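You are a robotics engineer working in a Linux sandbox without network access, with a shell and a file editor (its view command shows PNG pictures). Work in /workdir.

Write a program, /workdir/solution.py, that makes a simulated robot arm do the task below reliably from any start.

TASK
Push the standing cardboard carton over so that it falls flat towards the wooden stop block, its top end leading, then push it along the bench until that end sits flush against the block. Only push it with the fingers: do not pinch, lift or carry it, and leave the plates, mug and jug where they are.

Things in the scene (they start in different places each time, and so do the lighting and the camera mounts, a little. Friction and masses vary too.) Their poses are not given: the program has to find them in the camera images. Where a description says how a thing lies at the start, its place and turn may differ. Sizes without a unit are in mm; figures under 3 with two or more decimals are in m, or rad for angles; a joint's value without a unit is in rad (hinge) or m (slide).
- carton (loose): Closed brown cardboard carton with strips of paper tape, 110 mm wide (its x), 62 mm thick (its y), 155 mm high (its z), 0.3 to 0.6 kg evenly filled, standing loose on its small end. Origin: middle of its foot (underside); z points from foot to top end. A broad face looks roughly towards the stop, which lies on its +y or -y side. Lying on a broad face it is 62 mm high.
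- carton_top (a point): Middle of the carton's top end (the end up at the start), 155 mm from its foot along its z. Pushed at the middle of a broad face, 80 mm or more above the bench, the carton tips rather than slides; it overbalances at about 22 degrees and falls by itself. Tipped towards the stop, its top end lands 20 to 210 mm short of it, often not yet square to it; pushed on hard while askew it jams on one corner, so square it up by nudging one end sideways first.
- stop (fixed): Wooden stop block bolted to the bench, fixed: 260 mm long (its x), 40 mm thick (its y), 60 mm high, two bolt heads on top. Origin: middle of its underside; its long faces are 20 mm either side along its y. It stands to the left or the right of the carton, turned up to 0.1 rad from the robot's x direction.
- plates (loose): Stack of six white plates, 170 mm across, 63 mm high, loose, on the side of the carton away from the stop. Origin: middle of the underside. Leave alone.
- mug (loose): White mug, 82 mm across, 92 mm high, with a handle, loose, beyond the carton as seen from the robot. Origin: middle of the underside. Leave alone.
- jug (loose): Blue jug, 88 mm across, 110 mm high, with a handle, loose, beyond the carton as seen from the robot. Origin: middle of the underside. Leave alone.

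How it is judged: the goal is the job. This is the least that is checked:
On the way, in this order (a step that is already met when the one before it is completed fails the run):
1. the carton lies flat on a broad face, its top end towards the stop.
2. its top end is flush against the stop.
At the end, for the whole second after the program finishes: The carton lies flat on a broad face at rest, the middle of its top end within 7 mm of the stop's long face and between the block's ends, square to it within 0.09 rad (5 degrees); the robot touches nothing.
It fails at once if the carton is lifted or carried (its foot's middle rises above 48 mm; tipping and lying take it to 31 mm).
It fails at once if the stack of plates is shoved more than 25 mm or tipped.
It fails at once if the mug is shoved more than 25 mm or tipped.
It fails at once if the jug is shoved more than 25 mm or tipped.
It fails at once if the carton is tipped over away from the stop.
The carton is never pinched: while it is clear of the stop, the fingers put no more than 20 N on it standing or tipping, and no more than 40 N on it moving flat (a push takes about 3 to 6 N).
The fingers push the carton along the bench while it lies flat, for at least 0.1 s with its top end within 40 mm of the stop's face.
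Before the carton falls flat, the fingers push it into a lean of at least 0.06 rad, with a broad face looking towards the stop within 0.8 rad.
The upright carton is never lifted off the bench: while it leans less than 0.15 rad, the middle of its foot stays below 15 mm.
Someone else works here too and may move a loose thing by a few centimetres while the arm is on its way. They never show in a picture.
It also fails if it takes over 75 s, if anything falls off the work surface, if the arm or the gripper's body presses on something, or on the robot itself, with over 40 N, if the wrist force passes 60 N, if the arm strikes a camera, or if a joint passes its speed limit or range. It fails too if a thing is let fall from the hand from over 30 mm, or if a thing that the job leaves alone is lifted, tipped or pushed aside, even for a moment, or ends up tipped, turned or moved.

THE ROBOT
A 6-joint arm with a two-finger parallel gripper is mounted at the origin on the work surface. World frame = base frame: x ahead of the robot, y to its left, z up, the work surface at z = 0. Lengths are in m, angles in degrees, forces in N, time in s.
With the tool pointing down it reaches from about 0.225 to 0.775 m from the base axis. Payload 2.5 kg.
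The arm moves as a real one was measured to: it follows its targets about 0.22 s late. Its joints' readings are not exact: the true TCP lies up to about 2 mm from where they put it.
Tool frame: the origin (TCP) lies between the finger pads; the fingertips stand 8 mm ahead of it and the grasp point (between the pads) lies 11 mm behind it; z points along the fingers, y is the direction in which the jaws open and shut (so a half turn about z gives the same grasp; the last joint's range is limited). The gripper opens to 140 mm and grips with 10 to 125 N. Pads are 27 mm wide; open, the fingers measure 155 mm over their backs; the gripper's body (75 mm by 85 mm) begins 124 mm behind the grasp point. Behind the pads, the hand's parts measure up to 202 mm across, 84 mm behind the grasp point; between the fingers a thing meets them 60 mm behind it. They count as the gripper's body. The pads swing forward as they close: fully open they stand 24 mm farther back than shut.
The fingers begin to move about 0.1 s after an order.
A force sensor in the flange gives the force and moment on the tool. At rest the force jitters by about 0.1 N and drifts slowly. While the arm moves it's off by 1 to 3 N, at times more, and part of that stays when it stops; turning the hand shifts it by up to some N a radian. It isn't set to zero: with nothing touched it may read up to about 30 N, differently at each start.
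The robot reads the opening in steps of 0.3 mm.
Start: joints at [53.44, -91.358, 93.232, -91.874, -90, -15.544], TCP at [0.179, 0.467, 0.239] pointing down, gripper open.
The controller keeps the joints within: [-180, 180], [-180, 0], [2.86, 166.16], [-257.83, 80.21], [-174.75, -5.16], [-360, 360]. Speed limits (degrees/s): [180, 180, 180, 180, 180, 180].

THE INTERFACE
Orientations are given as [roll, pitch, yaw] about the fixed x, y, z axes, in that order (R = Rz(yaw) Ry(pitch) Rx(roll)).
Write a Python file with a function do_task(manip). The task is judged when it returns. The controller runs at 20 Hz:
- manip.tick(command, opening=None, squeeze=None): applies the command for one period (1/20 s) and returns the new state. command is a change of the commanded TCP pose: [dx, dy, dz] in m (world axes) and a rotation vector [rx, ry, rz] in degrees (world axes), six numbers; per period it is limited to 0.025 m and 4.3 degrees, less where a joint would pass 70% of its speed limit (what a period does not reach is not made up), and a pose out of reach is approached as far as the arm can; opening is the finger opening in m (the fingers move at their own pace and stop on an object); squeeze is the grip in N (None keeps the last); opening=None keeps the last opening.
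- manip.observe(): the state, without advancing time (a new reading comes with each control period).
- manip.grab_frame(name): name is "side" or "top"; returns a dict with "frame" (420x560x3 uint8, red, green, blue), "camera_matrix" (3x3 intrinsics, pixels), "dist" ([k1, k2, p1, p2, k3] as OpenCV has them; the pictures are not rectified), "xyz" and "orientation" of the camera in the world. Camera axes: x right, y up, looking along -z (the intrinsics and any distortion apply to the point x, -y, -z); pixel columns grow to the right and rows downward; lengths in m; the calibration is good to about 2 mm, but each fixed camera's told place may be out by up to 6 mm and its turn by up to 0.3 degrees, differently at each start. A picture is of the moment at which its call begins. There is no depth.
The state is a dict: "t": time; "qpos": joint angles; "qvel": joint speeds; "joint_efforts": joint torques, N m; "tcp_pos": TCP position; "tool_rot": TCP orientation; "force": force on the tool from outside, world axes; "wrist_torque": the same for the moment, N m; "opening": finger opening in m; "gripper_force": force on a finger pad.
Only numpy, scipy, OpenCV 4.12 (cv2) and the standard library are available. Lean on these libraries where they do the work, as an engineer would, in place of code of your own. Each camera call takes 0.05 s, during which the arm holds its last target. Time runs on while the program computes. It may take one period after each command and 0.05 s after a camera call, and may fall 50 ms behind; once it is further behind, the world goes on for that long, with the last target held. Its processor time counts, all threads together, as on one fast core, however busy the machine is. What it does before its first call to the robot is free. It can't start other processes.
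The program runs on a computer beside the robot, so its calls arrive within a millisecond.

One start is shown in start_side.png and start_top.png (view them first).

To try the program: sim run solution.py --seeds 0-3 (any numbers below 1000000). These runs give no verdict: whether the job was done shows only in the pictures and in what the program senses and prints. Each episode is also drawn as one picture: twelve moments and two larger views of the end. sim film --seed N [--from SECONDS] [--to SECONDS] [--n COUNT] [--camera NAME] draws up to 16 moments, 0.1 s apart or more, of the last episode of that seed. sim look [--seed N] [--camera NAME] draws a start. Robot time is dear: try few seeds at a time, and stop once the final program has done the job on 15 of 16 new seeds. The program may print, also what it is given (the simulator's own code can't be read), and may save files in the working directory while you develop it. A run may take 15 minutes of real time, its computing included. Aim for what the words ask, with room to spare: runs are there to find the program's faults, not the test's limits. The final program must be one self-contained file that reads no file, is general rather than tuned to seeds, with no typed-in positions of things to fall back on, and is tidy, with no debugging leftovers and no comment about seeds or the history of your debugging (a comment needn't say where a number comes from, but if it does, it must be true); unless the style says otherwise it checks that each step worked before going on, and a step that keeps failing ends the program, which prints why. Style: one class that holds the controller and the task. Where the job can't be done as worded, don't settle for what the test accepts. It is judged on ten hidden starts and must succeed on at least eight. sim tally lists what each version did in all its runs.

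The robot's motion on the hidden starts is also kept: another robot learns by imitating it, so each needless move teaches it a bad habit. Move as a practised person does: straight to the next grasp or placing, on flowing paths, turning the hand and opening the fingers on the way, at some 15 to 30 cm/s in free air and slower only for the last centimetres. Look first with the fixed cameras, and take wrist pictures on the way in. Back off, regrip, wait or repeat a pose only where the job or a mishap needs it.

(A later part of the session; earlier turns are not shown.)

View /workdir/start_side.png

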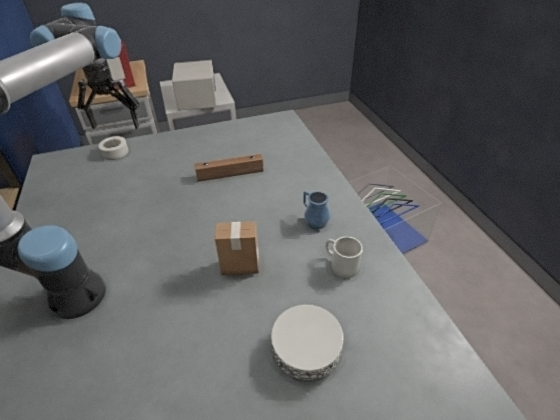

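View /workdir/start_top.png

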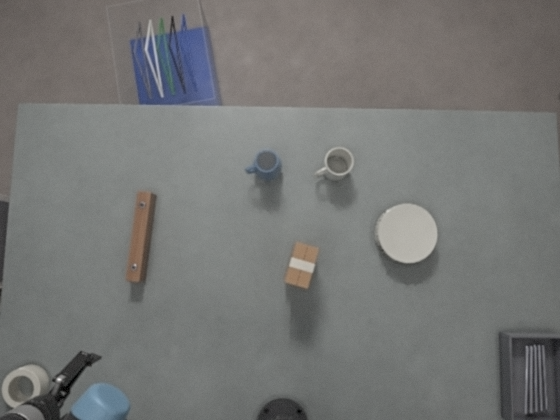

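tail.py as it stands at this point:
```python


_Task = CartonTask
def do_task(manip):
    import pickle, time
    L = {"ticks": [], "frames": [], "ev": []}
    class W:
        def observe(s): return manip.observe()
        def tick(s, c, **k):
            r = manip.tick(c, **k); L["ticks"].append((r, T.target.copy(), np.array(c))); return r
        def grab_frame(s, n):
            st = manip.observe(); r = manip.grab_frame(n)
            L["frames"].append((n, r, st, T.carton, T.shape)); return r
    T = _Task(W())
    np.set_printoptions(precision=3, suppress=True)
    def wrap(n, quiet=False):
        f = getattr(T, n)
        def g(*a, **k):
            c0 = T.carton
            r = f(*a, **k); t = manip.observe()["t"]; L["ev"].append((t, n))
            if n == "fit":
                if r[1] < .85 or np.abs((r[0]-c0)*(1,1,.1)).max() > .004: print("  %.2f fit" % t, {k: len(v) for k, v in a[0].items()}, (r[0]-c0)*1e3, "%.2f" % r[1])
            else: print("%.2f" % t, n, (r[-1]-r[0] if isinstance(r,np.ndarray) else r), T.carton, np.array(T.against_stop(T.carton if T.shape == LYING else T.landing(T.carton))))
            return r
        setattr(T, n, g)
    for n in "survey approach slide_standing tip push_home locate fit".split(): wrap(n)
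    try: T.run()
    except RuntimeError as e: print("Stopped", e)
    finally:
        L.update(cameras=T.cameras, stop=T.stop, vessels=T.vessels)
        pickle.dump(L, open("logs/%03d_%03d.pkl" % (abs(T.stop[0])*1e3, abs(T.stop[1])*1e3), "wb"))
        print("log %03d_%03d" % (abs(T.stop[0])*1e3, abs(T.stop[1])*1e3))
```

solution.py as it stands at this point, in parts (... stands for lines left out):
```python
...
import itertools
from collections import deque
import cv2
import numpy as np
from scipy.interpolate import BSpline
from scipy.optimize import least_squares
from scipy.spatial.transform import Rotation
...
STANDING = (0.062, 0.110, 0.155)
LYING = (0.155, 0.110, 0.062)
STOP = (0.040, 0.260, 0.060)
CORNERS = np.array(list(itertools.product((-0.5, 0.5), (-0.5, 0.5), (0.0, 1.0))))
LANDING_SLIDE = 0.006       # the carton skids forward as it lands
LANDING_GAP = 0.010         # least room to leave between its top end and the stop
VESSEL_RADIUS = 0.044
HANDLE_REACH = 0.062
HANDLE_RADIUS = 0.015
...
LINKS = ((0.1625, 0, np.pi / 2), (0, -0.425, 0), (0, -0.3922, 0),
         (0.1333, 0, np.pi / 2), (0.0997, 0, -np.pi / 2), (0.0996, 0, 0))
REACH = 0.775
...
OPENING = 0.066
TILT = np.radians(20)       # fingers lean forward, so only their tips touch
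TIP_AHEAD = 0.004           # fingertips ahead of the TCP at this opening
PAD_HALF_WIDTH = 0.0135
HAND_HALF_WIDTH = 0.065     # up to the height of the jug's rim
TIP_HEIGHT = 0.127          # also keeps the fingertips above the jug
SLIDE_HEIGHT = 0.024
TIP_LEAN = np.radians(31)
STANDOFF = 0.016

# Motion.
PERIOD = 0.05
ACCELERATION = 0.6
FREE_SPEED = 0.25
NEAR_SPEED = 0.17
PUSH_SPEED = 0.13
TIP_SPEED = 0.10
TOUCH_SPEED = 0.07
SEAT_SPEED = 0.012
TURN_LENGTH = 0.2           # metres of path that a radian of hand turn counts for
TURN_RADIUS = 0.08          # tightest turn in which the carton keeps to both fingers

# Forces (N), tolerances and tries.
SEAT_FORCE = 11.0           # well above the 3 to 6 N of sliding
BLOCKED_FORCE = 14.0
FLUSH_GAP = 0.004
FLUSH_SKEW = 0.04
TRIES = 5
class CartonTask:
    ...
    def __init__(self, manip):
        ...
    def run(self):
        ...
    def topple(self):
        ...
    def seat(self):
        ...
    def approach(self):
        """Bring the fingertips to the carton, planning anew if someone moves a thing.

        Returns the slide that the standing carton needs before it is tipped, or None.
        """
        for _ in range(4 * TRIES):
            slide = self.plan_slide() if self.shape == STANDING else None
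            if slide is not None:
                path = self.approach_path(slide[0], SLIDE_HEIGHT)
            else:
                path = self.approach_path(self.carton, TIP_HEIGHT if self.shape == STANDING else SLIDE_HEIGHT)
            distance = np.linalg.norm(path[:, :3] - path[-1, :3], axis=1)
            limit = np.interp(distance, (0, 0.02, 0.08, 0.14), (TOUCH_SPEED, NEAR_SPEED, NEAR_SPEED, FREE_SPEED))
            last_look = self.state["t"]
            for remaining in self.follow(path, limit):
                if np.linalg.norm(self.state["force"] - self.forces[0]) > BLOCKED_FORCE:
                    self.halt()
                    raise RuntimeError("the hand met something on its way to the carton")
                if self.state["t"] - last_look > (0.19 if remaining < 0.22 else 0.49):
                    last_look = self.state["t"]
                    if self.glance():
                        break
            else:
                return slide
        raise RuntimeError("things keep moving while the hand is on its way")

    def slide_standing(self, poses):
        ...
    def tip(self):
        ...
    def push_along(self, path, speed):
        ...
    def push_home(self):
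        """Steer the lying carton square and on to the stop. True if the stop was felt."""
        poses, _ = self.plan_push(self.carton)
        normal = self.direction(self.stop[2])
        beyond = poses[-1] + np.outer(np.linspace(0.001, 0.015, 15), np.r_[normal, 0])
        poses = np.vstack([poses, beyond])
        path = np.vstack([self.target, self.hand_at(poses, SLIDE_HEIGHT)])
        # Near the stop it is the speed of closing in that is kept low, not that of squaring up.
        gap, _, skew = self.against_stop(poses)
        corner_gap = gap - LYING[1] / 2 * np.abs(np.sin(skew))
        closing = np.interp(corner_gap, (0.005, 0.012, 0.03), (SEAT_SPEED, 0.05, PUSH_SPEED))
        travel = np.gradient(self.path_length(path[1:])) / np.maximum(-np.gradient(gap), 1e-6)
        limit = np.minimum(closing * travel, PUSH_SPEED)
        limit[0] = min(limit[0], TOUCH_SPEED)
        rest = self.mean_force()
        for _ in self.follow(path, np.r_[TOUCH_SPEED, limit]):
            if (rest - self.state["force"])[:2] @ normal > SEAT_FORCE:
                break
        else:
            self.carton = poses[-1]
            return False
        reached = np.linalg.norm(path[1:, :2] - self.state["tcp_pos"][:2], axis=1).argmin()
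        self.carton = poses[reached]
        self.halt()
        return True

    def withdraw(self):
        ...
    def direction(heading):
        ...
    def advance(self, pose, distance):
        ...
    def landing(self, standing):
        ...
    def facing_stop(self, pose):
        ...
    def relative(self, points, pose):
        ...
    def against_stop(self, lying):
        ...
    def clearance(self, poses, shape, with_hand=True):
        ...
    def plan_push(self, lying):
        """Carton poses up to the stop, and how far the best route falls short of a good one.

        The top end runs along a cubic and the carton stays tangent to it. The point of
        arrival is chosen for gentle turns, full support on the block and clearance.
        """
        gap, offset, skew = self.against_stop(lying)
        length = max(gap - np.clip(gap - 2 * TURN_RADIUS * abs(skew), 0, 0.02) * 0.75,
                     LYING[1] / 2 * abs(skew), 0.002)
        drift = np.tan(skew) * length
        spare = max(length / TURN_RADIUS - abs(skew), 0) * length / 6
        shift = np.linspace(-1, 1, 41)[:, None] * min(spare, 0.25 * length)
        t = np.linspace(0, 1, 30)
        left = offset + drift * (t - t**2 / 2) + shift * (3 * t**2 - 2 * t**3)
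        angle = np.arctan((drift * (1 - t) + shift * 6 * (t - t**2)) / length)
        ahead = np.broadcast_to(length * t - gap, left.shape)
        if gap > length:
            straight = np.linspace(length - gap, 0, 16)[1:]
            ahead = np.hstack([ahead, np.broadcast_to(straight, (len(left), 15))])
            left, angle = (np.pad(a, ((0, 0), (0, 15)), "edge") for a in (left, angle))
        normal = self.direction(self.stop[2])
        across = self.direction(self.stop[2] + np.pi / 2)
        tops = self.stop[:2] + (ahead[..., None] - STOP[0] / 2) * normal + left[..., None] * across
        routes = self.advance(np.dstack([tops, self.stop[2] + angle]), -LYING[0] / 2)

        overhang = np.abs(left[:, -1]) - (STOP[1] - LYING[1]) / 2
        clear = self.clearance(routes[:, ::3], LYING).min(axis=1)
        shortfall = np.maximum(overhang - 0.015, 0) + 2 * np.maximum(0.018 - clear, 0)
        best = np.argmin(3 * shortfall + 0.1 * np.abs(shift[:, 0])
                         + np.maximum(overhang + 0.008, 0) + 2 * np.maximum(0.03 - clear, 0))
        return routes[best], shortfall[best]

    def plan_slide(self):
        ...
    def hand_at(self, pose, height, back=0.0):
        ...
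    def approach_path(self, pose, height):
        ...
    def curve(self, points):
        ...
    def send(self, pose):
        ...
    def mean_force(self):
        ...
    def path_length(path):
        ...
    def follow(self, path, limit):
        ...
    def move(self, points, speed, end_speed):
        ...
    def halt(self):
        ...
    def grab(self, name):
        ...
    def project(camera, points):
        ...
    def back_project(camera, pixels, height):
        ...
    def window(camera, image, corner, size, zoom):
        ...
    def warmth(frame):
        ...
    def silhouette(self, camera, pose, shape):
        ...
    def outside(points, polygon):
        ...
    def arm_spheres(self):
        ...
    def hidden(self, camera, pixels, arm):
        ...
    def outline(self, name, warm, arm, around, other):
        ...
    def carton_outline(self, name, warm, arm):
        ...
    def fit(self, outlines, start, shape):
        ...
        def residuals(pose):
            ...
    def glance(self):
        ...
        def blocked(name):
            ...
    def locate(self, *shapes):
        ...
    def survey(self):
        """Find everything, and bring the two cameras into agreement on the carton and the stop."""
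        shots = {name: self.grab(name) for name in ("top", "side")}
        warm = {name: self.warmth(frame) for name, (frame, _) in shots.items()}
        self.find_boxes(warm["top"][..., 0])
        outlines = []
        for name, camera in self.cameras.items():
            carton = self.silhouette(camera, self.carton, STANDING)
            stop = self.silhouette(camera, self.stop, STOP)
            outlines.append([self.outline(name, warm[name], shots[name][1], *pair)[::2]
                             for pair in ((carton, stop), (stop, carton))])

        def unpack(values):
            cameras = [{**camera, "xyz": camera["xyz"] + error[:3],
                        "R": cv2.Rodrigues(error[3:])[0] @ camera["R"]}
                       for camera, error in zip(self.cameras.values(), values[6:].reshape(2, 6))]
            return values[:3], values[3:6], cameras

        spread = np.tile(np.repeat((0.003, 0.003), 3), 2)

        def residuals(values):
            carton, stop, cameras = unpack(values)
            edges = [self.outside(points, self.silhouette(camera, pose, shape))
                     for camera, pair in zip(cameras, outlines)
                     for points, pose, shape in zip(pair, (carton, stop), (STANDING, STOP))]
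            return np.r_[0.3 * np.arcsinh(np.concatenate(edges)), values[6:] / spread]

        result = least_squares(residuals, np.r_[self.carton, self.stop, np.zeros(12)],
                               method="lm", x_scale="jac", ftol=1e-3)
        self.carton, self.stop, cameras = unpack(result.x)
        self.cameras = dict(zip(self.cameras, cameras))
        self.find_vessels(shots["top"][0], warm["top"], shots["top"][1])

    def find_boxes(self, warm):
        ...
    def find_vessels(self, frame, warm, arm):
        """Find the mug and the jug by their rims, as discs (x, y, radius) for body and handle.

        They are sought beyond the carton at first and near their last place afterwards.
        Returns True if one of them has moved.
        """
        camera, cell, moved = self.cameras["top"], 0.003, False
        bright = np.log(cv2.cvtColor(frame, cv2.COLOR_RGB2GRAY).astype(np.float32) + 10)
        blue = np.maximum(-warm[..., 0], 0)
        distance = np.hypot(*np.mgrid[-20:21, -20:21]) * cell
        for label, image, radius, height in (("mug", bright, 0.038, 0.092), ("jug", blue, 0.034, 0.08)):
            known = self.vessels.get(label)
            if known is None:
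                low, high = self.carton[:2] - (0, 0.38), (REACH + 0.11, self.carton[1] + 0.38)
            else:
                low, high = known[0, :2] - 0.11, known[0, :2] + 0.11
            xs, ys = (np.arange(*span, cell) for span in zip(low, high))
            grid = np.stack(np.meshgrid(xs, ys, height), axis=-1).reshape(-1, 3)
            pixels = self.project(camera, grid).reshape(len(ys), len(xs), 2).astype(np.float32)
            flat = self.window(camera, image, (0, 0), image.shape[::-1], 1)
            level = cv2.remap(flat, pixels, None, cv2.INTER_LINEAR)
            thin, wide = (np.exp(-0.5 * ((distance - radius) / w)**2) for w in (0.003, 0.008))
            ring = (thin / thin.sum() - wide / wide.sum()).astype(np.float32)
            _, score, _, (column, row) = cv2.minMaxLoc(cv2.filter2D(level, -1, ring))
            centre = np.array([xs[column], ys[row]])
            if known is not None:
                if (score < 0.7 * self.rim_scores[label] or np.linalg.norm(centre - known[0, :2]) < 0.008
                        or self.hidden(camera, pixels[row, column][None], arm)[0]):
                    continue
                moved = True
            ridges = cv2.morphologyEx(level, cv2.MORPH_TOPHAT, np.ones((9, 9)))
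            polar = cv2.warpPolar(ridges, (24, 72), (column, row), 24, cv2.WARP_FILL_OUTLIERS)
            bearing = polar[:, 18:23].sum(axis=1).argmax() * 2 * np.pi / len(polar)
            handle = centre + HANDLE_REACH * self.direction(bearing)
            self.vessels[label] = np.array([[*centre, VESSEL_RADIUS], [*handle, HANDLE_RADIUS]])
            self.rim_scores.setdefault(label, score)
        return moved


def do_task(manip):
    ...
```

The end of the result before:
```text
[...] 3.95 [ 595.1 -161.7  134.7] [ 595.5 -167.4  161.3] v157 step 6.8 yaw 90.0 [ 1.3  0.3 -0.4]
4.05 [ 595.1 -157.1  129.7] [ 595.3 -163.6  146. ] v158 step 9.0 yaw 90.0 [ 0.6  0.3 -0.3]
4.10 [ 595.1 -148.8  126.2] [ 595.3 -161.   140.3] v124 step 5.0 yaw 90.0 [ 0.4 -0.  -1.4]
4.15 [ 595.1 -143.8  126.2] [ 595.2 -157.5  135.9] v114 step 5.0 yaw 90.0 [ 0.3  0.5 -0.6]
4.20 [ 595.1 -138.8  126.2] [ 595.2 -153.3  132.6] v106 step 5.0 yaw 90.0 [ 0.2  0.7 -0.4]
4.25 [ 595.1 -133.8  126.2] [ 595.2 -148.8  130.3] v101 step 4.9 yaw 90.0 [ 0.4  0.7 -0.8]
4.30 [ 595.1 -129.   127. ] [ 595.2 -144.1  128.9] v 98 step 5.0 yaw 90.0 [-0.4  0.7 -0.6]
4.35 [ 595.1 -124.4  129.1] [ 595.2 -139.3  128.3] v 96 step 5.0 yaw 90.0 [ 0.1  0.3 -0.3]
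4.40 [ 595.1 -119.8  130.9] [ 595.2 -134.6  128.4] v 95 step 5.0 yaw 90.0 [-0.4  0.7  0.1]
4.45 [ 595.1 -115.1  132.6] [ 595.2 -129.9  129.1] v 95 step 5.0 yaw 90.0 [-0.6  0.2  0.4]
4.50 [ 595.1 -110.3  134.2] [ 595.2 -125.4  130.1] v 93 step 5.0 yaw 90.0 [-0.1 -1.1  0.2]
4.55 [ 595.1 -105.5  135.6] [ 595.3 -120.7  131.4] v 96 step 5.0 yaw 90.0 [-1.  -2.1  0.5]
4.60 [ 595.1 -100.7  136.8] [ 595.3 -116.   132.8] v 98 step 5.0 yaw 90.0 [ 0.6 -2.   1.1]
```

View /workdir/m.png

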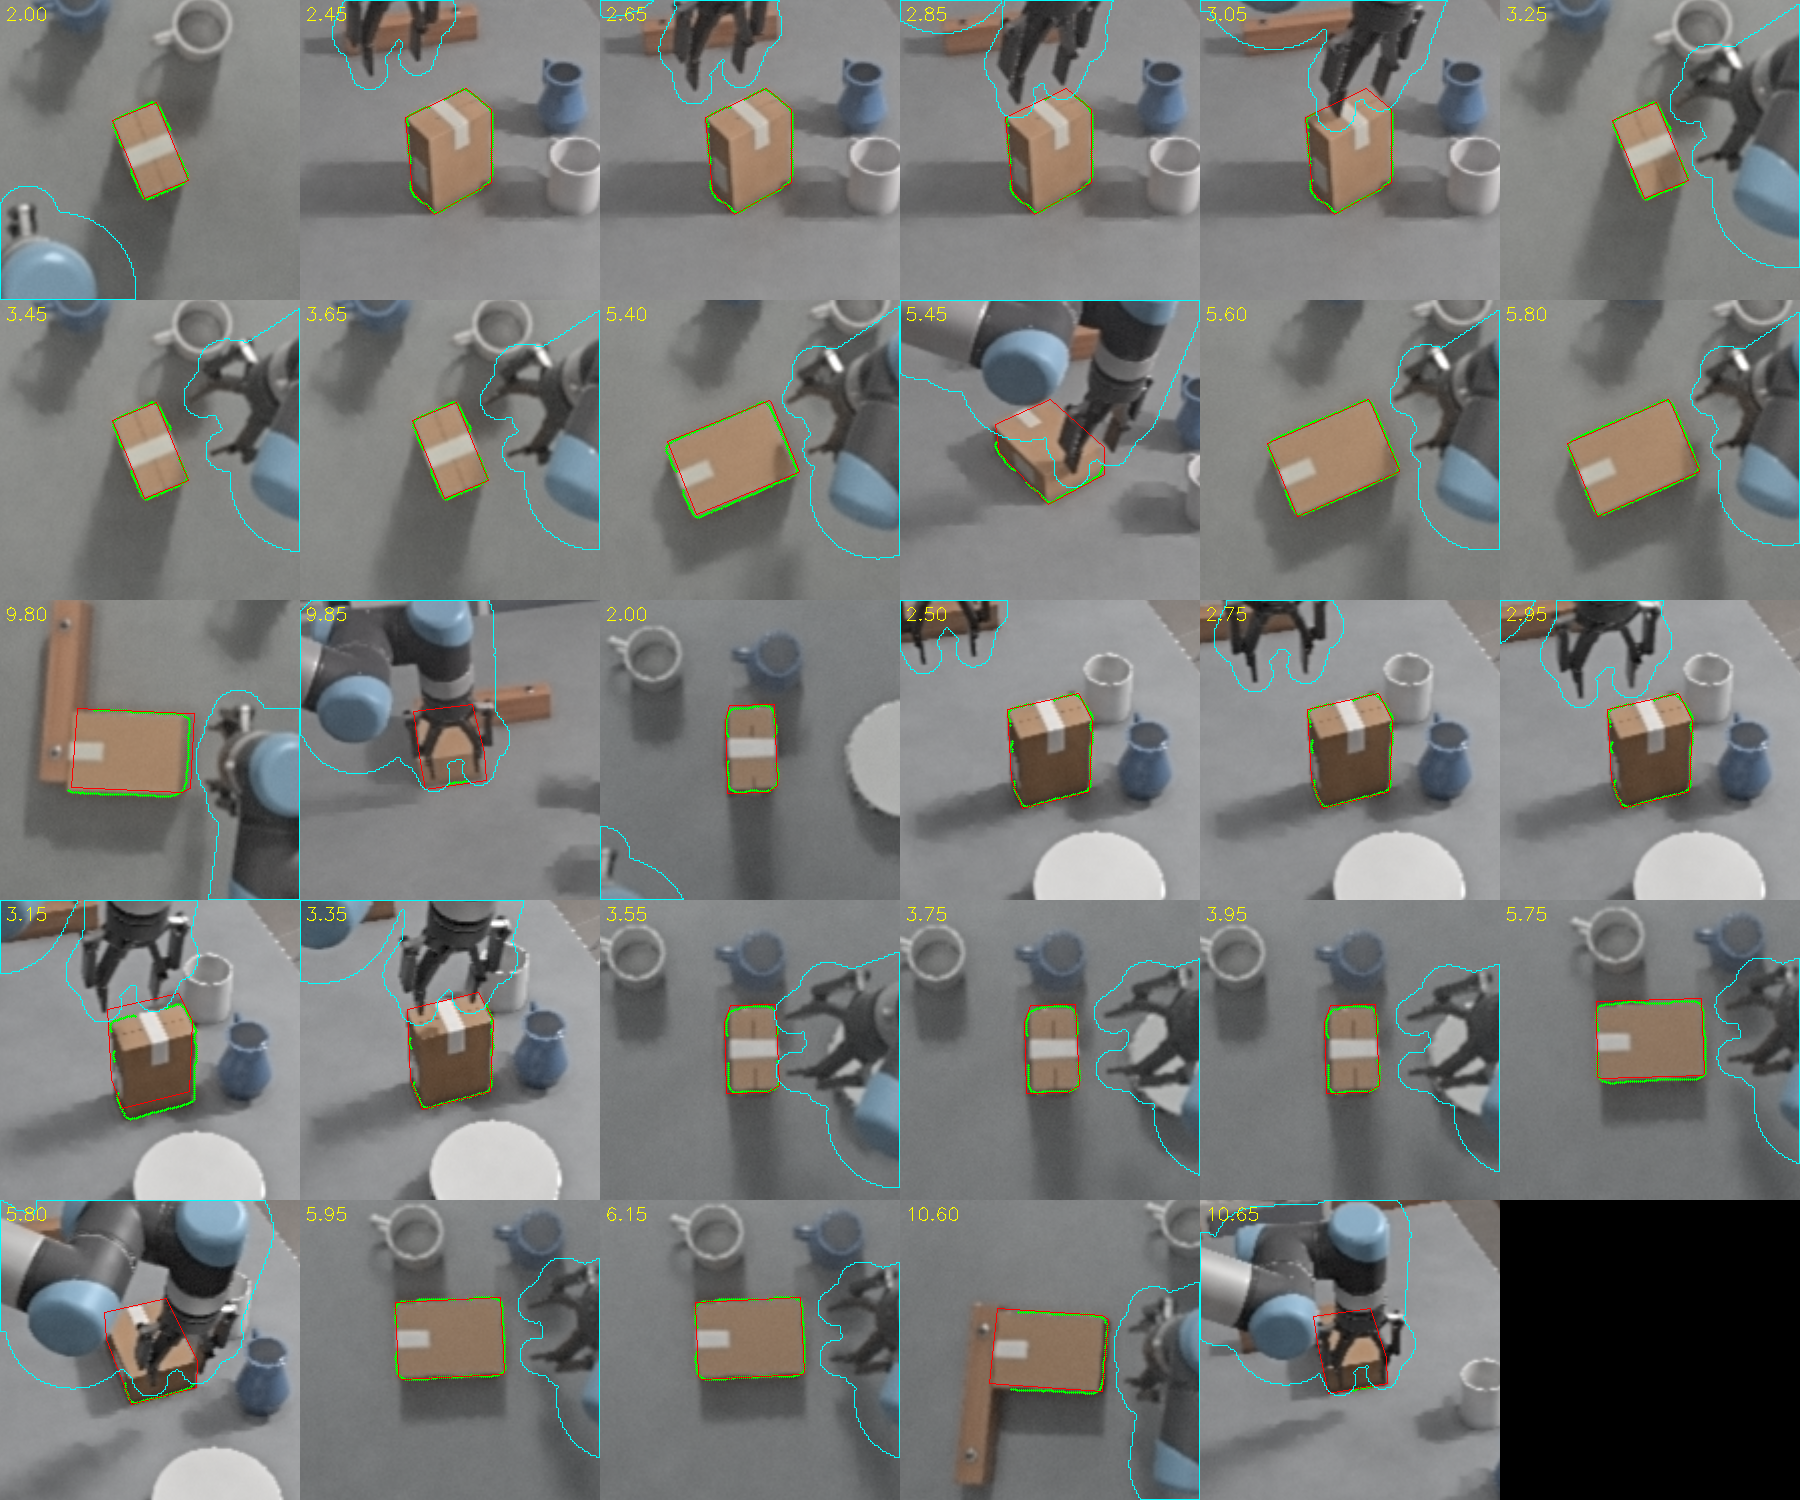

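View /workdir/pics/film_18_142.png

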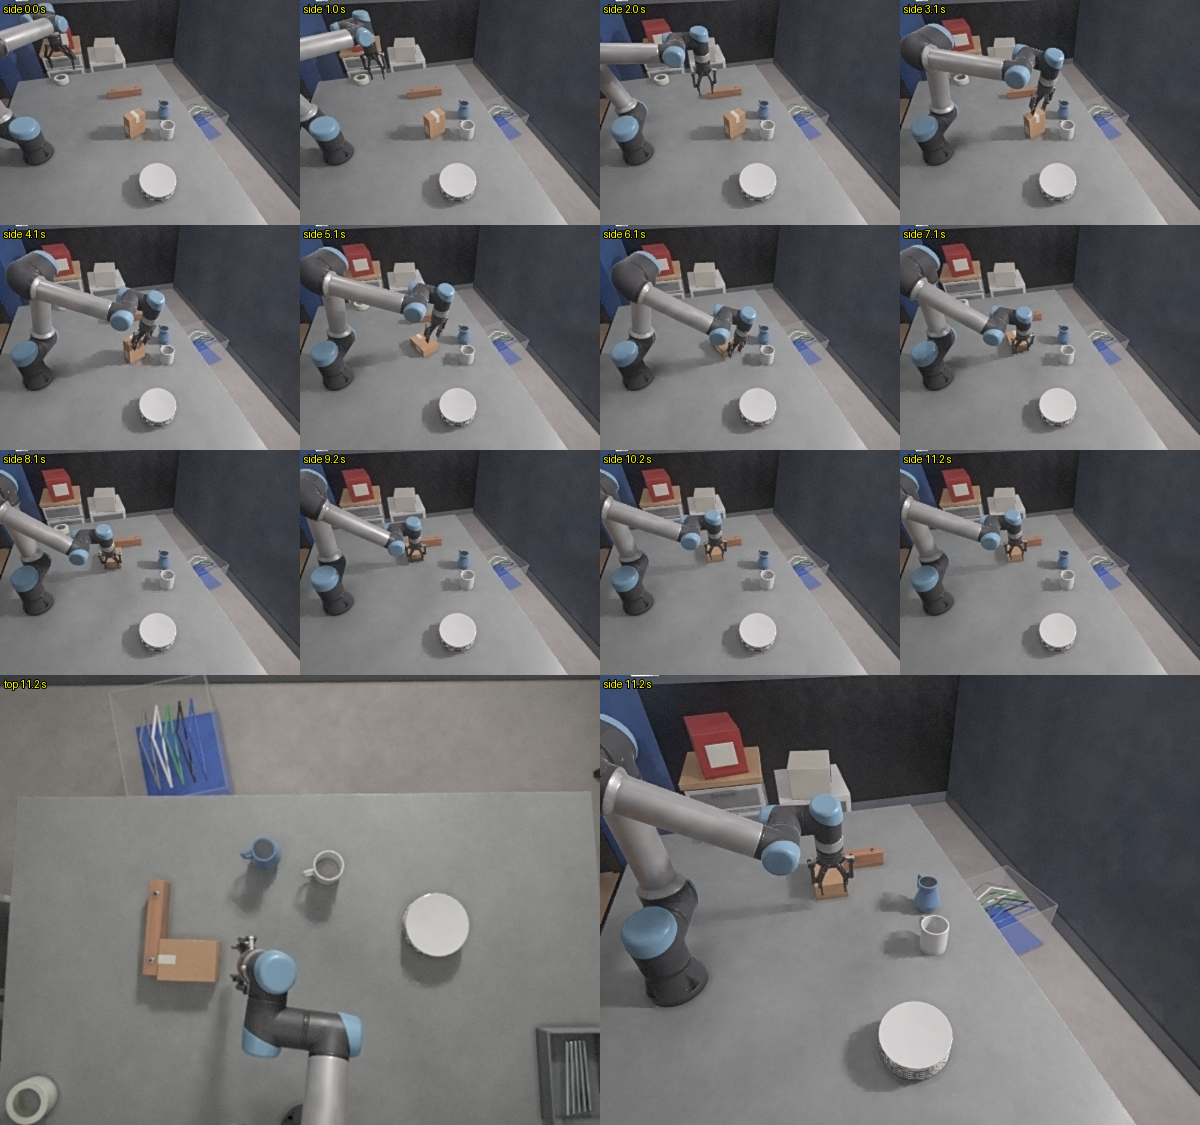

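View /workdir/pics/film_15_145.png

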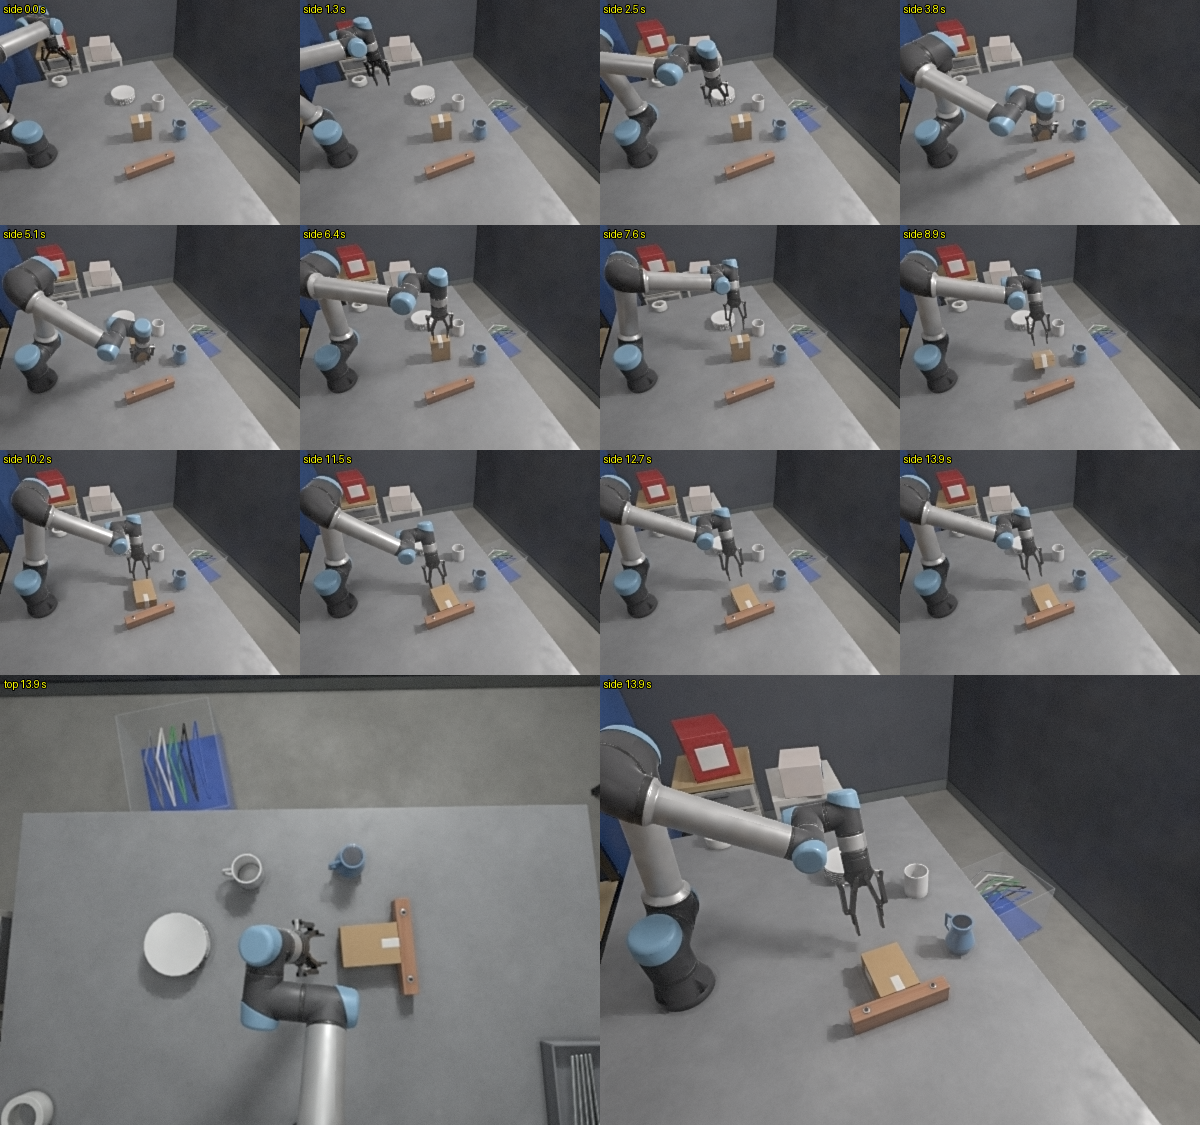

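```bash
cd /workdir; python3 - <<'E'
s=open('solution.py').read()
def rep(a,b):
    global s
    assert s.count(a)==1,a
    s=s.replace(a,b)
rep("(0.005, 0.012, 0.03), (SEAT_SPEED, 0.05, PUSH_SPEED)","(0.008, 0.02, 0.042), (SEAT_SPEED, 0.04, PUSH_SPEED)")
rep("SEAT_SPEED = 0.012","SEAT_SPEED = 0.015")
rep("STANDOFF = 0.016","STANDOFF = 0.019")
rep("np.linspace(0.001, 0.015, 15)","np.linspace(0.001, 0.02, 20)")
rep('''        length = max(gap - np.clip(gap - 2 * TURN_RADIUS * abs(skew), 0, 0.02) * 0.75,
                     LYING[1] / 2 * abs(skew), 0.002)
''','''        # Be square a little before the stop if there is room; at worst pivot on the leading corner.
        run_in = np.clip(0.75 * (gap - 1.5 * TURN_RADIUS * abs(skew)), 0, 0.022)
        length = max(gap - run_in, LYING[1] / 2 * abs(skew), 0.002)
''')
rep('''            limit = np.interp(distance, (0, 0.02, 0.08, 0.14), (TOUCH_SPEED, NEAR_SPEED, NEAR_SPEED, FREE_SPEED))
''','''            limit = np.interp(distance, (0, 0.02, 0.08, 0.14),
                              (TOUCH_SPEED, NEAR_SPEED, NEAR_SPEED, FREE_SPEED))
''')
rep('''        for label, image, radius, height in (("mug", bright, 0.038, 0.092), ("jug", blue, 0.034, 0.08)):
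''','''        for label, image, radius, height in (("mug", bright, 0.038, 0.092), ("jug", blue, 0.034, 0.08)):
''')
rep("spread = np.tile(np.repeat((0.003, 0.003), 3), 2)","spread = 0.003  # likely error of a camera's place (m) and of its turn (rad)")
open('solution.py','w').write(s)
E
python3 off2.py > o.txt; grep -v ^V o.txt| awk '$3=="True" || $6!="0.0" || $2<0.93'; sed -n 1,330p solution.py; awk 'length>112' solution.py
```

```text
101 1.00 False 0.024 0.012 -0.15 [0.1933 0.0422 0.1517] end 55 clr 45 bad 0.000 maxskew 0.15
102 1.00 False 0.018 0.011 0.15 [ 0.0982 -0.085  -0.0076] end -73 clr 130 bad 0.000 maxskew 0.23
123 1.00 False 0.023 0.010 0.25 [ 0.0269 -0.0738  0.2659] end -70 clr 94 bad 0.000 maxskew 0.27
124 1.00 False 0.014 0.011 -0.15 [ 0.1043  0.088  -0.0982] end 71 clr 116 bad 0.000 maxskew 0.28
126 1.00 False 0.014 0.008 -0.15 [0.0248 0.074  0.0615] end 74 clr 122 bad 0.000 maxskew 0.06
138 1.00 False 0.016 0.011 -0.5 [ 0.209  0.083 -0.038] end 68 clr 31 bad 0.000 maxskew 0.11
145 1.00 False 0.020 0.000 3.14 [ 0.0392  0.0071 -0.2183] end 4 clr 112 bad 0.000 maxskew 0.22
153 1.00 False 0.025 0.009 -0.25 [ 0.1234  0.0568 -0.0359] end 55 clr 34 bad 0.000 maxskew 0.04
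"""Tip a standing carton towards a stop block and push it flush against it.

The fingers stay spread and push with their tips. Two contacts on one face make the
carton follow the hand's turns, so it is squared up and steered as it is pushed.

A pose on the bench is (x, y, heading): the middle of a box's footprint and the
direction in which it is pushed. A hand pose is (x, y, z, yaw, pitch) of the TCP.
"""
import itertools
from collections import deque

import cv2
import numpy as np
from scipy.interpolate import BSpline
from scipy.optimize import least_squares
from scipy.spatial.transform import Rotation

# Boxes: size along the heading, across it, and upwards (m).
STANDING = (0.062, 0.110, 0.155)
LYING = (0.155, 0.110, 0.062)
STOP = (0.040, 0.260, 0.060)
CORNERS = np.array(list(itertools.product((-0.5, 0.5), (-0.5, 0.5), (0.0, 1.0))))
LANDING_SLIDE = 0.006       # the carton skids forward as it lands
LANDING_GAP = 0.010         # least room to leave between its top end and the stop
VESSEL_RADIUS = 0.044
HANDLE_REACH = 0.062
HANDLE_RADIUS = 0.015

# Arm: Denavit-Hartenberg (d, a, alpha), used only to tell what the arm hides.
LINKS = ((0.1625, 0, np.pi / 2), (0, -0.425, 0), (0, -0.3922, 0),
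         (0.1333, 0, np.pi / 2), (0.0997, 0, -np.pi / 2), (0.0996, 0, 0))
REACH = 0.775

# Hand.
OPENING = 0.066
TILT = np.radians(20)       # fingers lean forward, so only their tips touch
TIP_AHEAD = 0.004           # fingertips ahead of the TCP at this opening
PAD_HALF_WIDTH = 0.0135
HAND_HALF_WIDTH = 0.065     # up to the height of the jug's rim
TIP_HEIGHT = 0.127          # also keeps the fingertips above the jug
SLIDE_HEIGHT = 0.024
TIP_LEAN = np.radians(31)
STANDOFF = 0.019

# Motion.
PERIOD = 0.05
ACCELERATION = 0.6
FREE_SPEED = 0.25
NEAR_SPEED = 0.17
PUSH_SPEED = 0.13
TIP_SPEED = 0.10
TOUCH_SPEED = 0.07
SEAT_SPEED = 0.015
TURN_LENGTH = 0.2           # metres of path that a radian of hand turn counts for
TURN_RADIUS = 0.08          # tightest turn in which the carton keeps to both fingers

# Forces (N), tolerances and tries.
SEAT_FORCE = 11.0           # well above the 3 to 6 N of sliding
BLOCKED_FORCE = 14.0
FLUSH_GAP = 0.004
FLUSH_SKEW = 0.04
TRIES = 5


class CartonTask:
    """Perception, planning and control for the whole job."""

    def __init__(self, manip):
        self.manip = manip
        self.state = manip.observe()
        _, pitch, yaw = np.radians(self.state["tool_rot"])
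        self.target = np.r_[self.state["tcp_pos"], yaw, pitch]
        self.velocity = np.zeros(3)
        self.speed = 0.0
        self.forces = deque([self.state["force"]], maxlen=6)
        self.cameras = {}
        self.vessels = {}
        self.rim_scores = {}
        self.shape = STANDING
        self.carton = self.stop = None

    # ------------------------------------------------------------------ the task

    def run(self):
        self.survey()
        self.topple()
        self.seat()

    def topple(self):
        """Tip the carton over, sliding it first if it would land badly from where it stands."""
        for _ in range(TRIES):
            slide = self.approach()
            if slide is not None:
                self.slide_standing(slide)
                continue
            self.tip()
            if self.shape == LYING:
                return
        raise RuntimeError("the carton does not fall over")

    def seat(self):
        """Push the lying carton to the stop until it is felt and seen to be flush."""
        for _ in range(TRIES):
            self.approach()
            touched = self.push_home()
            self.withdraw()
            self.locate(LYING)
            gap, offset, skew = self.against_stop(self.carton)
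            report = (f"gap {gap * 1e3:.1f} mm, {offset * 1e3:.0f} mm off the block's middle, "
                      f"skew {np.degrees(skew):.1f} deg")
            if abs(offset) > STOP[1] / 2:
                raise RuntimeError(f"the carton is past the end of the stop: {report}")
            if touched and gap < FLUSH_GAP and abs(skew) < FLUSH_SKEW:
                print(f"Carton flush: {report}")
                return
            print(f"Not seated yet: {report}")
        raise RuntimeError("the carton does not sit flush against the stop")

    def approach(self):
        """Bring the fingertips to the carton, planning anew if someone moves a thing.

        Returns the slide that the standing carton needs before it is tipped, or None.
        """
        for _ in range(4 * TRIES):
            slide = self.plan_slide() if self.shape == STANDING else None
            if slide is not None:
                path = self.approach_path(slide[0], SLIDE_HEIGHT)
            else:
                path = self.approach_path(self.carton, TIP_HEIGHT if self.shape == STANDING else SLIDE_HEIGHT)
            distance = np.linalg.norm(path[:, :3] - path[-1, :3], axis=1)
            limit = np.interp(distance, (0, 0.02, 0.08, 0.14),
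                              (TOUCH_SPEED, NEAR_SPEED, NEAR_SPEED, FREE_SPEED))
            last_look = self.state["t"]
            for remaining in self.follow(path, limit):
                if np.linalg.norm(self.state["force"] - self.forces[0]) > BLOCKED_FORCE:
                    self.halt()
                    raise RuntimeError("the hand met something on its way to the carton")
                if self.state["t"] - last_look > (0.19 if remaining < 0.22 else 0.49):
                    last_look = self.state["t"]
                    if self.glance():
                        break
            else:
                return slide
        raise RuntimeError("things keep moving while the hand is on its way")

    def slide_standing(self, poses):
        """Slide the standing carton through the given poses by pushing it near its foot."""
        self.push_along(self.hand_at(poses, SLIDE_HEIGHT), TOUCH_SPEED)
        self.move([self.hand_at(poses[-1], 0.05, back=0.025)], NEAR_SPEED, TOUCH_SPEED)
        self.carton = self.facing_stop(poses[-1])
        self.locate(STANDING)

    def tip(self):
        """Carry the contact point on its arc about the carton's front bottom edge."""
        if self.clearance(self.landing(self.carton), LYING, with_hand=False) < 0:
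            raise RuntimeError("the carton would fall on the mug or the jug")
        thick = STANDING[0]
        lean = np.linspace(0, TIP_LEAN, 12)
        forward = thick * (1 - np.cos(lean)) + TIP_HEIGHT * np.sin(lean)
        height = TIP_HEIGHT * np.cos(lean) + thick * np.sin(lean)
        arc = [self.hand_at(self.carton, z, back=-s) for s, z in zip(forward, height)]
        self.push_along(arc, TIP_SPEED)
        self.shape, self.carton = LYING, self.landing(self.carton)
        # The foot swings up as the carton falls; the fingers pass behind and above it.
        self.move([self.hand_at(self.carton, 0.125, back=0.032), self.hand_at(self.carton, 0.08, back=0.036)],
                  NEAR_SPEED, TIP_SPEED)
        self.locate(LYING, STANDING)

    def push_along(self, path, speed):
        """Push gently along a path; stop if the carton resists more than it should."""
        rest = self.mean_force()
        for _ in self.follow(np.vstack([self.target, path]), np.r_[np.full(len(path), speed), 0.0]):
            if np.linalg.norm(self.state["force"] - rest) > BLOCKED_FORCE:
                self.halt()
                raise RuntimeError("the standing carton is blocked")

    def push_home(self):
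        """Steer the lying carton square and on to the stop. True if the stop was felt."""
        poses, _ = self.plan_push(self.carton)
        normal = self.direction(self.stop[2])
        beyond = poses[-1] + np.outer(np.linspace(0.001, 0.02, 20), np.r_[normal, 0])
        poses = np.vstack([poses, beyond])
        path = np.vstack([self.target, self.hand_at(poses, SLIDE_HEIGHT)])
        # Near the stop it is the speed of closing in that is kept low, not that of squaring up.
        gap, _, skew = self.against_stop(poses)
        corner_gap = gap - LYING[1] / 2 * np.abs(np.sin(skew))
        closing = np.interp(corner_gap, (0.008, 0.02, 0.042), (SEAT_SPEED, 0.04, PUSH_SPEED))
        travel = np.gradient(self.path_length(path[1:])) / np.maximum(-np.gradient(gap), 1e-6)
        limit = np.minimum(closing * travel, PUSH_SPEED)
        limit[0] = min(limit[0], TOUCH_SPEED)
        rest = self.mean_force()
        for _ in self.follow(path, np.r_[TOUCH_SPEED, limit]):
            if (rest - self.state["force"])[:2] @ normal > SEAT_FORCE:
                break
        else:
            self.carton = poses[-1]
            return False
        reached = np.linalg.norm(path[1:, :2] - self.state["tcp_pos"][:2], axis=1).argmin()
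        self.carton = poses[reached]
        self.halt()
        return True

    def withdraw(self):
        """Take the fingers back and up, off the carton."""
        back = np.r_[-self.direction(self.carton[2]), 0, 0, 0]
        up = np.array([0, 0, 1, 0, 0])
        self.move([self.target + 0.02 * back, self.target + 0.045 * back + 0.06 * up], FREE_SPEED, 0.0)

    # ------------------------------------------------------------------ planning

    @staticmethod
    def direction(heading):
        return np.stack([np.cos(heading), np.sin(heading)], axis=-1)

    def advance(self, pose, distance):
        moved = np.array(pose, float)
        moved[..., :2] += distance * self.direction(moved[..., 2])
        return moved

    def landing(self, standing):
        return self.advance(standing, (STANDING[0] + LYING[0]) / 2 + LANDING_SLIDE)

    def facing_stop(self, pose):
        """The same footprint, with the heading that points towards the stop."""
        return np.r_[pose[:2], self.stop[2] + (pose[2] - self.stop[2] + np.pi / 2) % np.pi - np.pi / 2]

    def relative(self, points, pose):
        """Points as (ahead of, to the left of) a pose."""
        delta = points[..., :2] - pose[..., :2]
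        cos, sin = np.cos(pose[..., 2]), np.sin(pose[..., 2])
        return delta[..., 0] * cos + delta[..., 1] * sin, delta[..., 1] * cos - delta[..., 0] * sin

    def against_stop(self, lying):
        """Gap, sideways offset and skew of a lying carton's top end at the stop's face."""
        ahead, left = self.relative(self.advance(lying, LYING[0] / 2), self.stop)
        return -ahead - STOP[0] / 2, left, lying[..., 2] - self.stop[2]

    def clearance(self, poses, shape, with_hand=True):
        """Distance of the carton, and of the hand behind it, from the mug and the jug."""
        discs = np.vstack(list(self.vessels.values()))
        ahead, left = self.relative(discs, poses[..., None, :])
        parts = [(0.0, shape[0] / 2, shape[1] / 2)]
        if with_hand:
            parts.append((-shape[0] / 2 - 0.04, 0.025, HAND_HALF_WIDTH))
        return np.min([np.hypot(np.maximum(np.abs(ahead - middle) - length, 0),
                                np.maximum(np.abs(left) - width, 0)) - discs[:, 2]
                       for middle, length, width in parts], axis=(0, -1))

    def plan_push(self, lying):
        """Carton poses up to the stop, and how far the best route falls short of a good one.

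        The top end runs along a cubic and the carton stays tangent to it. The point of
        arrival is chosen for gentle turns, full support on the block and clearance.
        """
        gap, offset, skew = self.against_stop(lying)
        # Be square a little before the stop if there is room; at worst pivot on the leading corner.
        run_in = np.clip(0.75 * (gap - 1.5 * TURN_RADIUS * abs(skew)), 0, 0.022)
        length = max(gap - run_in, LYING[1] / 2 * abs(skew), 0.002)
        drift = np.tan(skew) * length
        spare = max(length / TURN_RADIUS - abs(skew), 0) * length / 6
        shift = np.linspace(-1, 1, 41)[:, None] * min(spare, 0.25 * length)
        t = np.linspace(0, 1, 30)
        left = offset + drift * (t - t**2 / 2) + shift * (3 * t**2 - 2 * t**3)
        angle = np.arctan((drift * (1 - t) + shift * 6 * (t - t**2)) / length)
        ahead = np.broadcast_to(length * t - gap, left.shape)
        if gap > length:
            straight = np.linspace(length - gap, 0, 16)[1:]
            ahead = np.hstack([ahead, np.broadcast_to(straight, (len(left), 15))])
            left, angle = (np.pad(a, ((0, 0), (0, 15)), "edge") for a in (left, angle))
        normal = self.direction(self.stop[2])
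        across = self.direction(self.stop[2] + np.pi / 2)
        tops = self.stop[:2] + (ahead[..., None] - STOP[0] / 2) * normal + left[..., None] * across
        routes = self.advance(np.dstack([tops, self.stop[2] + angle]), -LYING[0] / 2)

        overhang = np.abs(left[:, -1]) - (STOP[1] - LYING[1]) / 2
        clear = self.clearance(routes[:, ::3], LYING).min(axis=1)
        shortfall = np.maximum(overhang - 0.015, 0) + 2 * np.maximum(0.018 - clear, 0)
        best = np.argmin(3 * shortfall + 0.1 * np.abs(shift[:, 0])
                         + np.maximum(overhang + 0.008, 0) + 2 * np.maximum(0.03 - clear, 0))
        return routes[best], shortfall[best]

    def plan_slide(self):
        """Poses through which to slide the standing carton before tipping it, or None.

        It is moved back if it has no room to fall, and turned a little if it would
        otherwise land close to the mug or the jug or end up past the end of the block.
        """
        gap, _, skew = self.against_stop(self.landing(self.carton))
        lacking = max(LANDING_GAP, LYING[1] / 2 * abs(skew) - 0.003) - gap
        if lacking > 0:
            away = self.carton + (0, 0, np.pi)
            return np.linspace(away, self.advance(away, lacking + 0.03), 12)

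        best, best_cost = None, np.inf
        for turn in (0.0, 0.15, -0.15, 0.25, -0.25, 0.35, -0.35, 0.5, -0.5):
            heading = self.carton[2] + np.linspace(0, turn, 12)
            inward = np.sign(turn) * TURN_RADIUS * self.direction(heading + np.pi / 2)
            poses = np.c_[self.carton[:2] + inward[0] - inward, heading]
            landed = self.landing(poses[-1])
            gap, _, skew = self.against_stop(landed)
            cost = (self.plan_push(landed)[1]
                    + 4 * max(0.02 - self.clearance(landed, LYING, with_hand=False), 0))
            if turn:
                cost += (0.005 + 0.01 * abs(turn)
                         + 4 * max(0.01 - self.clearance(poses, STANDING).min(), 0)
                         + 4 * max(LANDING_GAP + LYING[1] / 2 * abs(skew) - gap, 0))
            if cost < best_cost:
                best, best_cost = poses if turn else None, cost
            if best_cost < 0.005:
                break
        return best

    def hand_at(self, pose, height, back=0.0):
        """Hand pose with the fingertips' leading edges at the carton's rear face, or `back` short of it."""
        lead = TIP_AHEAD * np.sin(TILT) + PAD_HALF_WIDTH * np.cos(TILT)
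        drop = TIP_AHEAD * np.cos(TILT) - PAD_HALF_WIDTH * np.sin(TILT)
        x, y, heading = self.advance(pose, -self.shape[0] / 2 - back - lead).T
        pitch = -np.sign(np.sin(heading)) * TILT
        return np.stack(np.broadcast_arrays(x, y, height + drop, heading % np.pi, pitch), axis=-1)

    def approach_path(self, pose, height):
        """A curve to just behind the carton; over its top if the hand is on the other side."""
        goal = self.hand_at(pose, height, back=STANDOFF)
        behind = STANDOFF - self.relative(self.target, np.r_[goal[:2], pose[2]])[0]
        above = self.shape[2] + 0.05
        if behind < -self.shape[0] / 2:
            points = [self.hand_at(pose, above), self.hand_at(pose, above - 0.01, back=0.055),
                      self.hand_at(pose, height, back=0.04)]
            if self.target[2] < above - 0.025:
                points.insert(0, np.r_[self.target[:2], above + 0.01, self.target[3:]])
```

```bash
cd /workdir; python3 - <<'E'
s=open('solution.py').read()
def rep(a,b):
    global s
    assert s.count(a)==1,a
    s=s.replace(a,b)
rep('''        poses = np.vstack([poses, beyond])
''','''        lead_in = np.linspace(self.advance(poses[0], -STANDOFF), poses[0], 7)[1:-1]
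        poses = np.vstack([lead_in, poses, beyond])
''')
rep("        limit[0] = min(limit[0], TOUCH_SPEED)\n","        limit[:len(lead_in) + 1] = np.minimum(limit[:len(lead_in) + 1], TOUCH_SPEED)\n")
rep("LANDING_GAP = 0.010         # least room to leave between its top end and the stop","LANDING_GAP = 0.008         # least room to leave between its leading corner and the stop")
rep('''        gap, _, skew = self.against_stop(self.landing(self.carton))
        lacking = max(LANDING_GAP, LYING[1] / 2 * abs(skew) - 0.003) - gap
''','''        lacking = LANDING_GAP - self.corner_gap(self.landing(self.carton))
''')
rep('''            gap, _, skew = self.against_stop(landed)
''','')
rep("max(LANDING_GAP + LYING[1] / 2 * abs(skew) - gap, 0)","max(1.5 * LANDING_GAP - self.corner_gap(landed), 0)")
rep('''        gap, _, skew = self.against_stop(poses)
        corner_gap = gap - LYING[1] / 2 * np.abs(np.sin(skew))
        closing = np.interp(corner_gap,''','''        gap = self.against_stop(poses)[0]
        closing = np.interp(self.corner_gap(poses),''')
rep('''    def clearance(''','''    def corner_gap(self, lying):
        gap, _, skew = self.against_stop(lying)
        return gap - LYING[1] / 2 * np.abs(np.sin(skew))

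    def clearance(''')
open('solution.py','w').write(s)
t=open('tail.py').read().replace("    try: T.run()","""    ph = T.push_home; cnt = []
    def faulty():
        global SEAT_FORCE
        cnt.append(1); SEAT_FORCE = 1.5 if len(cnt) == 1 else 11.0
        r = ph(); return r and len(cnt) != 2
    T.push_home = faulty
    try: T.run()""")
open('dev2.py','w').write(s+t)
E
python3 off2.py > o.txt; grep -v ^V o.txt| awk '$3=="True" || $6!="0.0" || $2<0.93'; sim run dev2.py --seeds 147
```

```text
101 1.00 False 0.018 0.009 -0.15 [0.1933 0.0422 0.1517] end 55 clr 45 bad 0.000 maxskew 0.15
102 1.00 False 0.015 0.010 0.15 [ 0.0982 -0.085  -0.0076] end -73 clr 130 bad 0.000 maxskew 0.23
123 1.00 False 0.017 0.008 0.25 [ 0.0269 -0.0738  0.2659] end -70 clr 94 bad 0.000 maxskew 0.27
124 1.00 False 0.015 0.011 -0.15 [ 0.1043  0.088  -0.0982] end 71 clr 116 bad 0.000 maxskew 0.28
126 1.00 False 0.016 0.009 -0.15 [0.0248 0.074  0.0615] end 74 clr 122 bad 0.000 maxskew 0.06
138 1.00 False 0.017 0.007 -0.5 [ 0.209  0.083 -0.038] end 68 clr 31 bad 0.000 maxskew 0.11
145 1.00 False 0.025 0.000 3.14 [ 0.0489  0.0092 -0.2183] end 6 clr 112 bad 0.000 maxskew 0.22
153 1.00 False 0.022 0.010 -0.25 [ 0.1234  0.0568 -0.0359] end 55 clr 34 bad 0.000 maxskew 0.04
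seed 147: ran (14.65 s)
  peaks (forces smoothed over 0.04 s; joint_speed as a share of its limit): {'wrist_N': 15.01, 'joint_speed': 0.31}; upsets: ['carton was moved 27 mm at 2.1 s']
  printed:
    0.10 survey None [0.554 0.062 1.766] [ 0.049 -0.017  0.157]
      2.35 fit {'side': 95} [-15.035  22.79    5.534] 1.00
    3.45 approach None [0.539 0.085 1.772] [ 0.026 -0.002  0.162]
    5.25 locate None [0.513 0.2   1.796] [0.023 0.004 0.187]
    5.25 tip None [0.513 0.2   1.796] [0.023 0.004 0.187]
    5.65 approach None [0.513 0.2   1.796] [0.023 0.004 0.187]
    6.25 push_home True [0.513 0.197 1.796] [0.026 0.003 0.187]
      7.10 fit {'top': 110, 'side': 19} [-2.358  5.374  5.586] 1.00
    7.10 locate None [0.511 0.202 1.802] [0.021 0.006 0.193]
    Not seated yet: gap 21.1 mm, 6 mm off the block's middle, skew 11.0 deg
    7.70 approach None [0.511 0.202 1.802] [0.021 0.006 0.193]
    9.80 push_home True [0.494 0.22  1.616] [0.001 0.008 0.007]
    10.65 locate None [0.491 0.221 1.64 ] [-0.     0.012  0.031]
    Not seated yet: gap -0.2 mm, 12 mm off the block's middle, skew 1.8 deg
      11.00 fit {'top': 92} [-0.357  2.156 -6.613] 0.00
    11.20 approach None [0.491 0.221 1.64 ] [-0.     0.012  0.031]
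    12.50 push_home True [0.491 0.221 1.638] [-0.     0.012  0.029]
    13.35 locate None [0.491 0.223 1.617] [-0.002  0.011  0.008]
    Carton flush: gap -1.7 mm, 11 mm off the block's middle, skew 0.4 deg
    log 497_318
seed 147 drawn, picture: /workdir/pics/film_19_147.png
1 run
```

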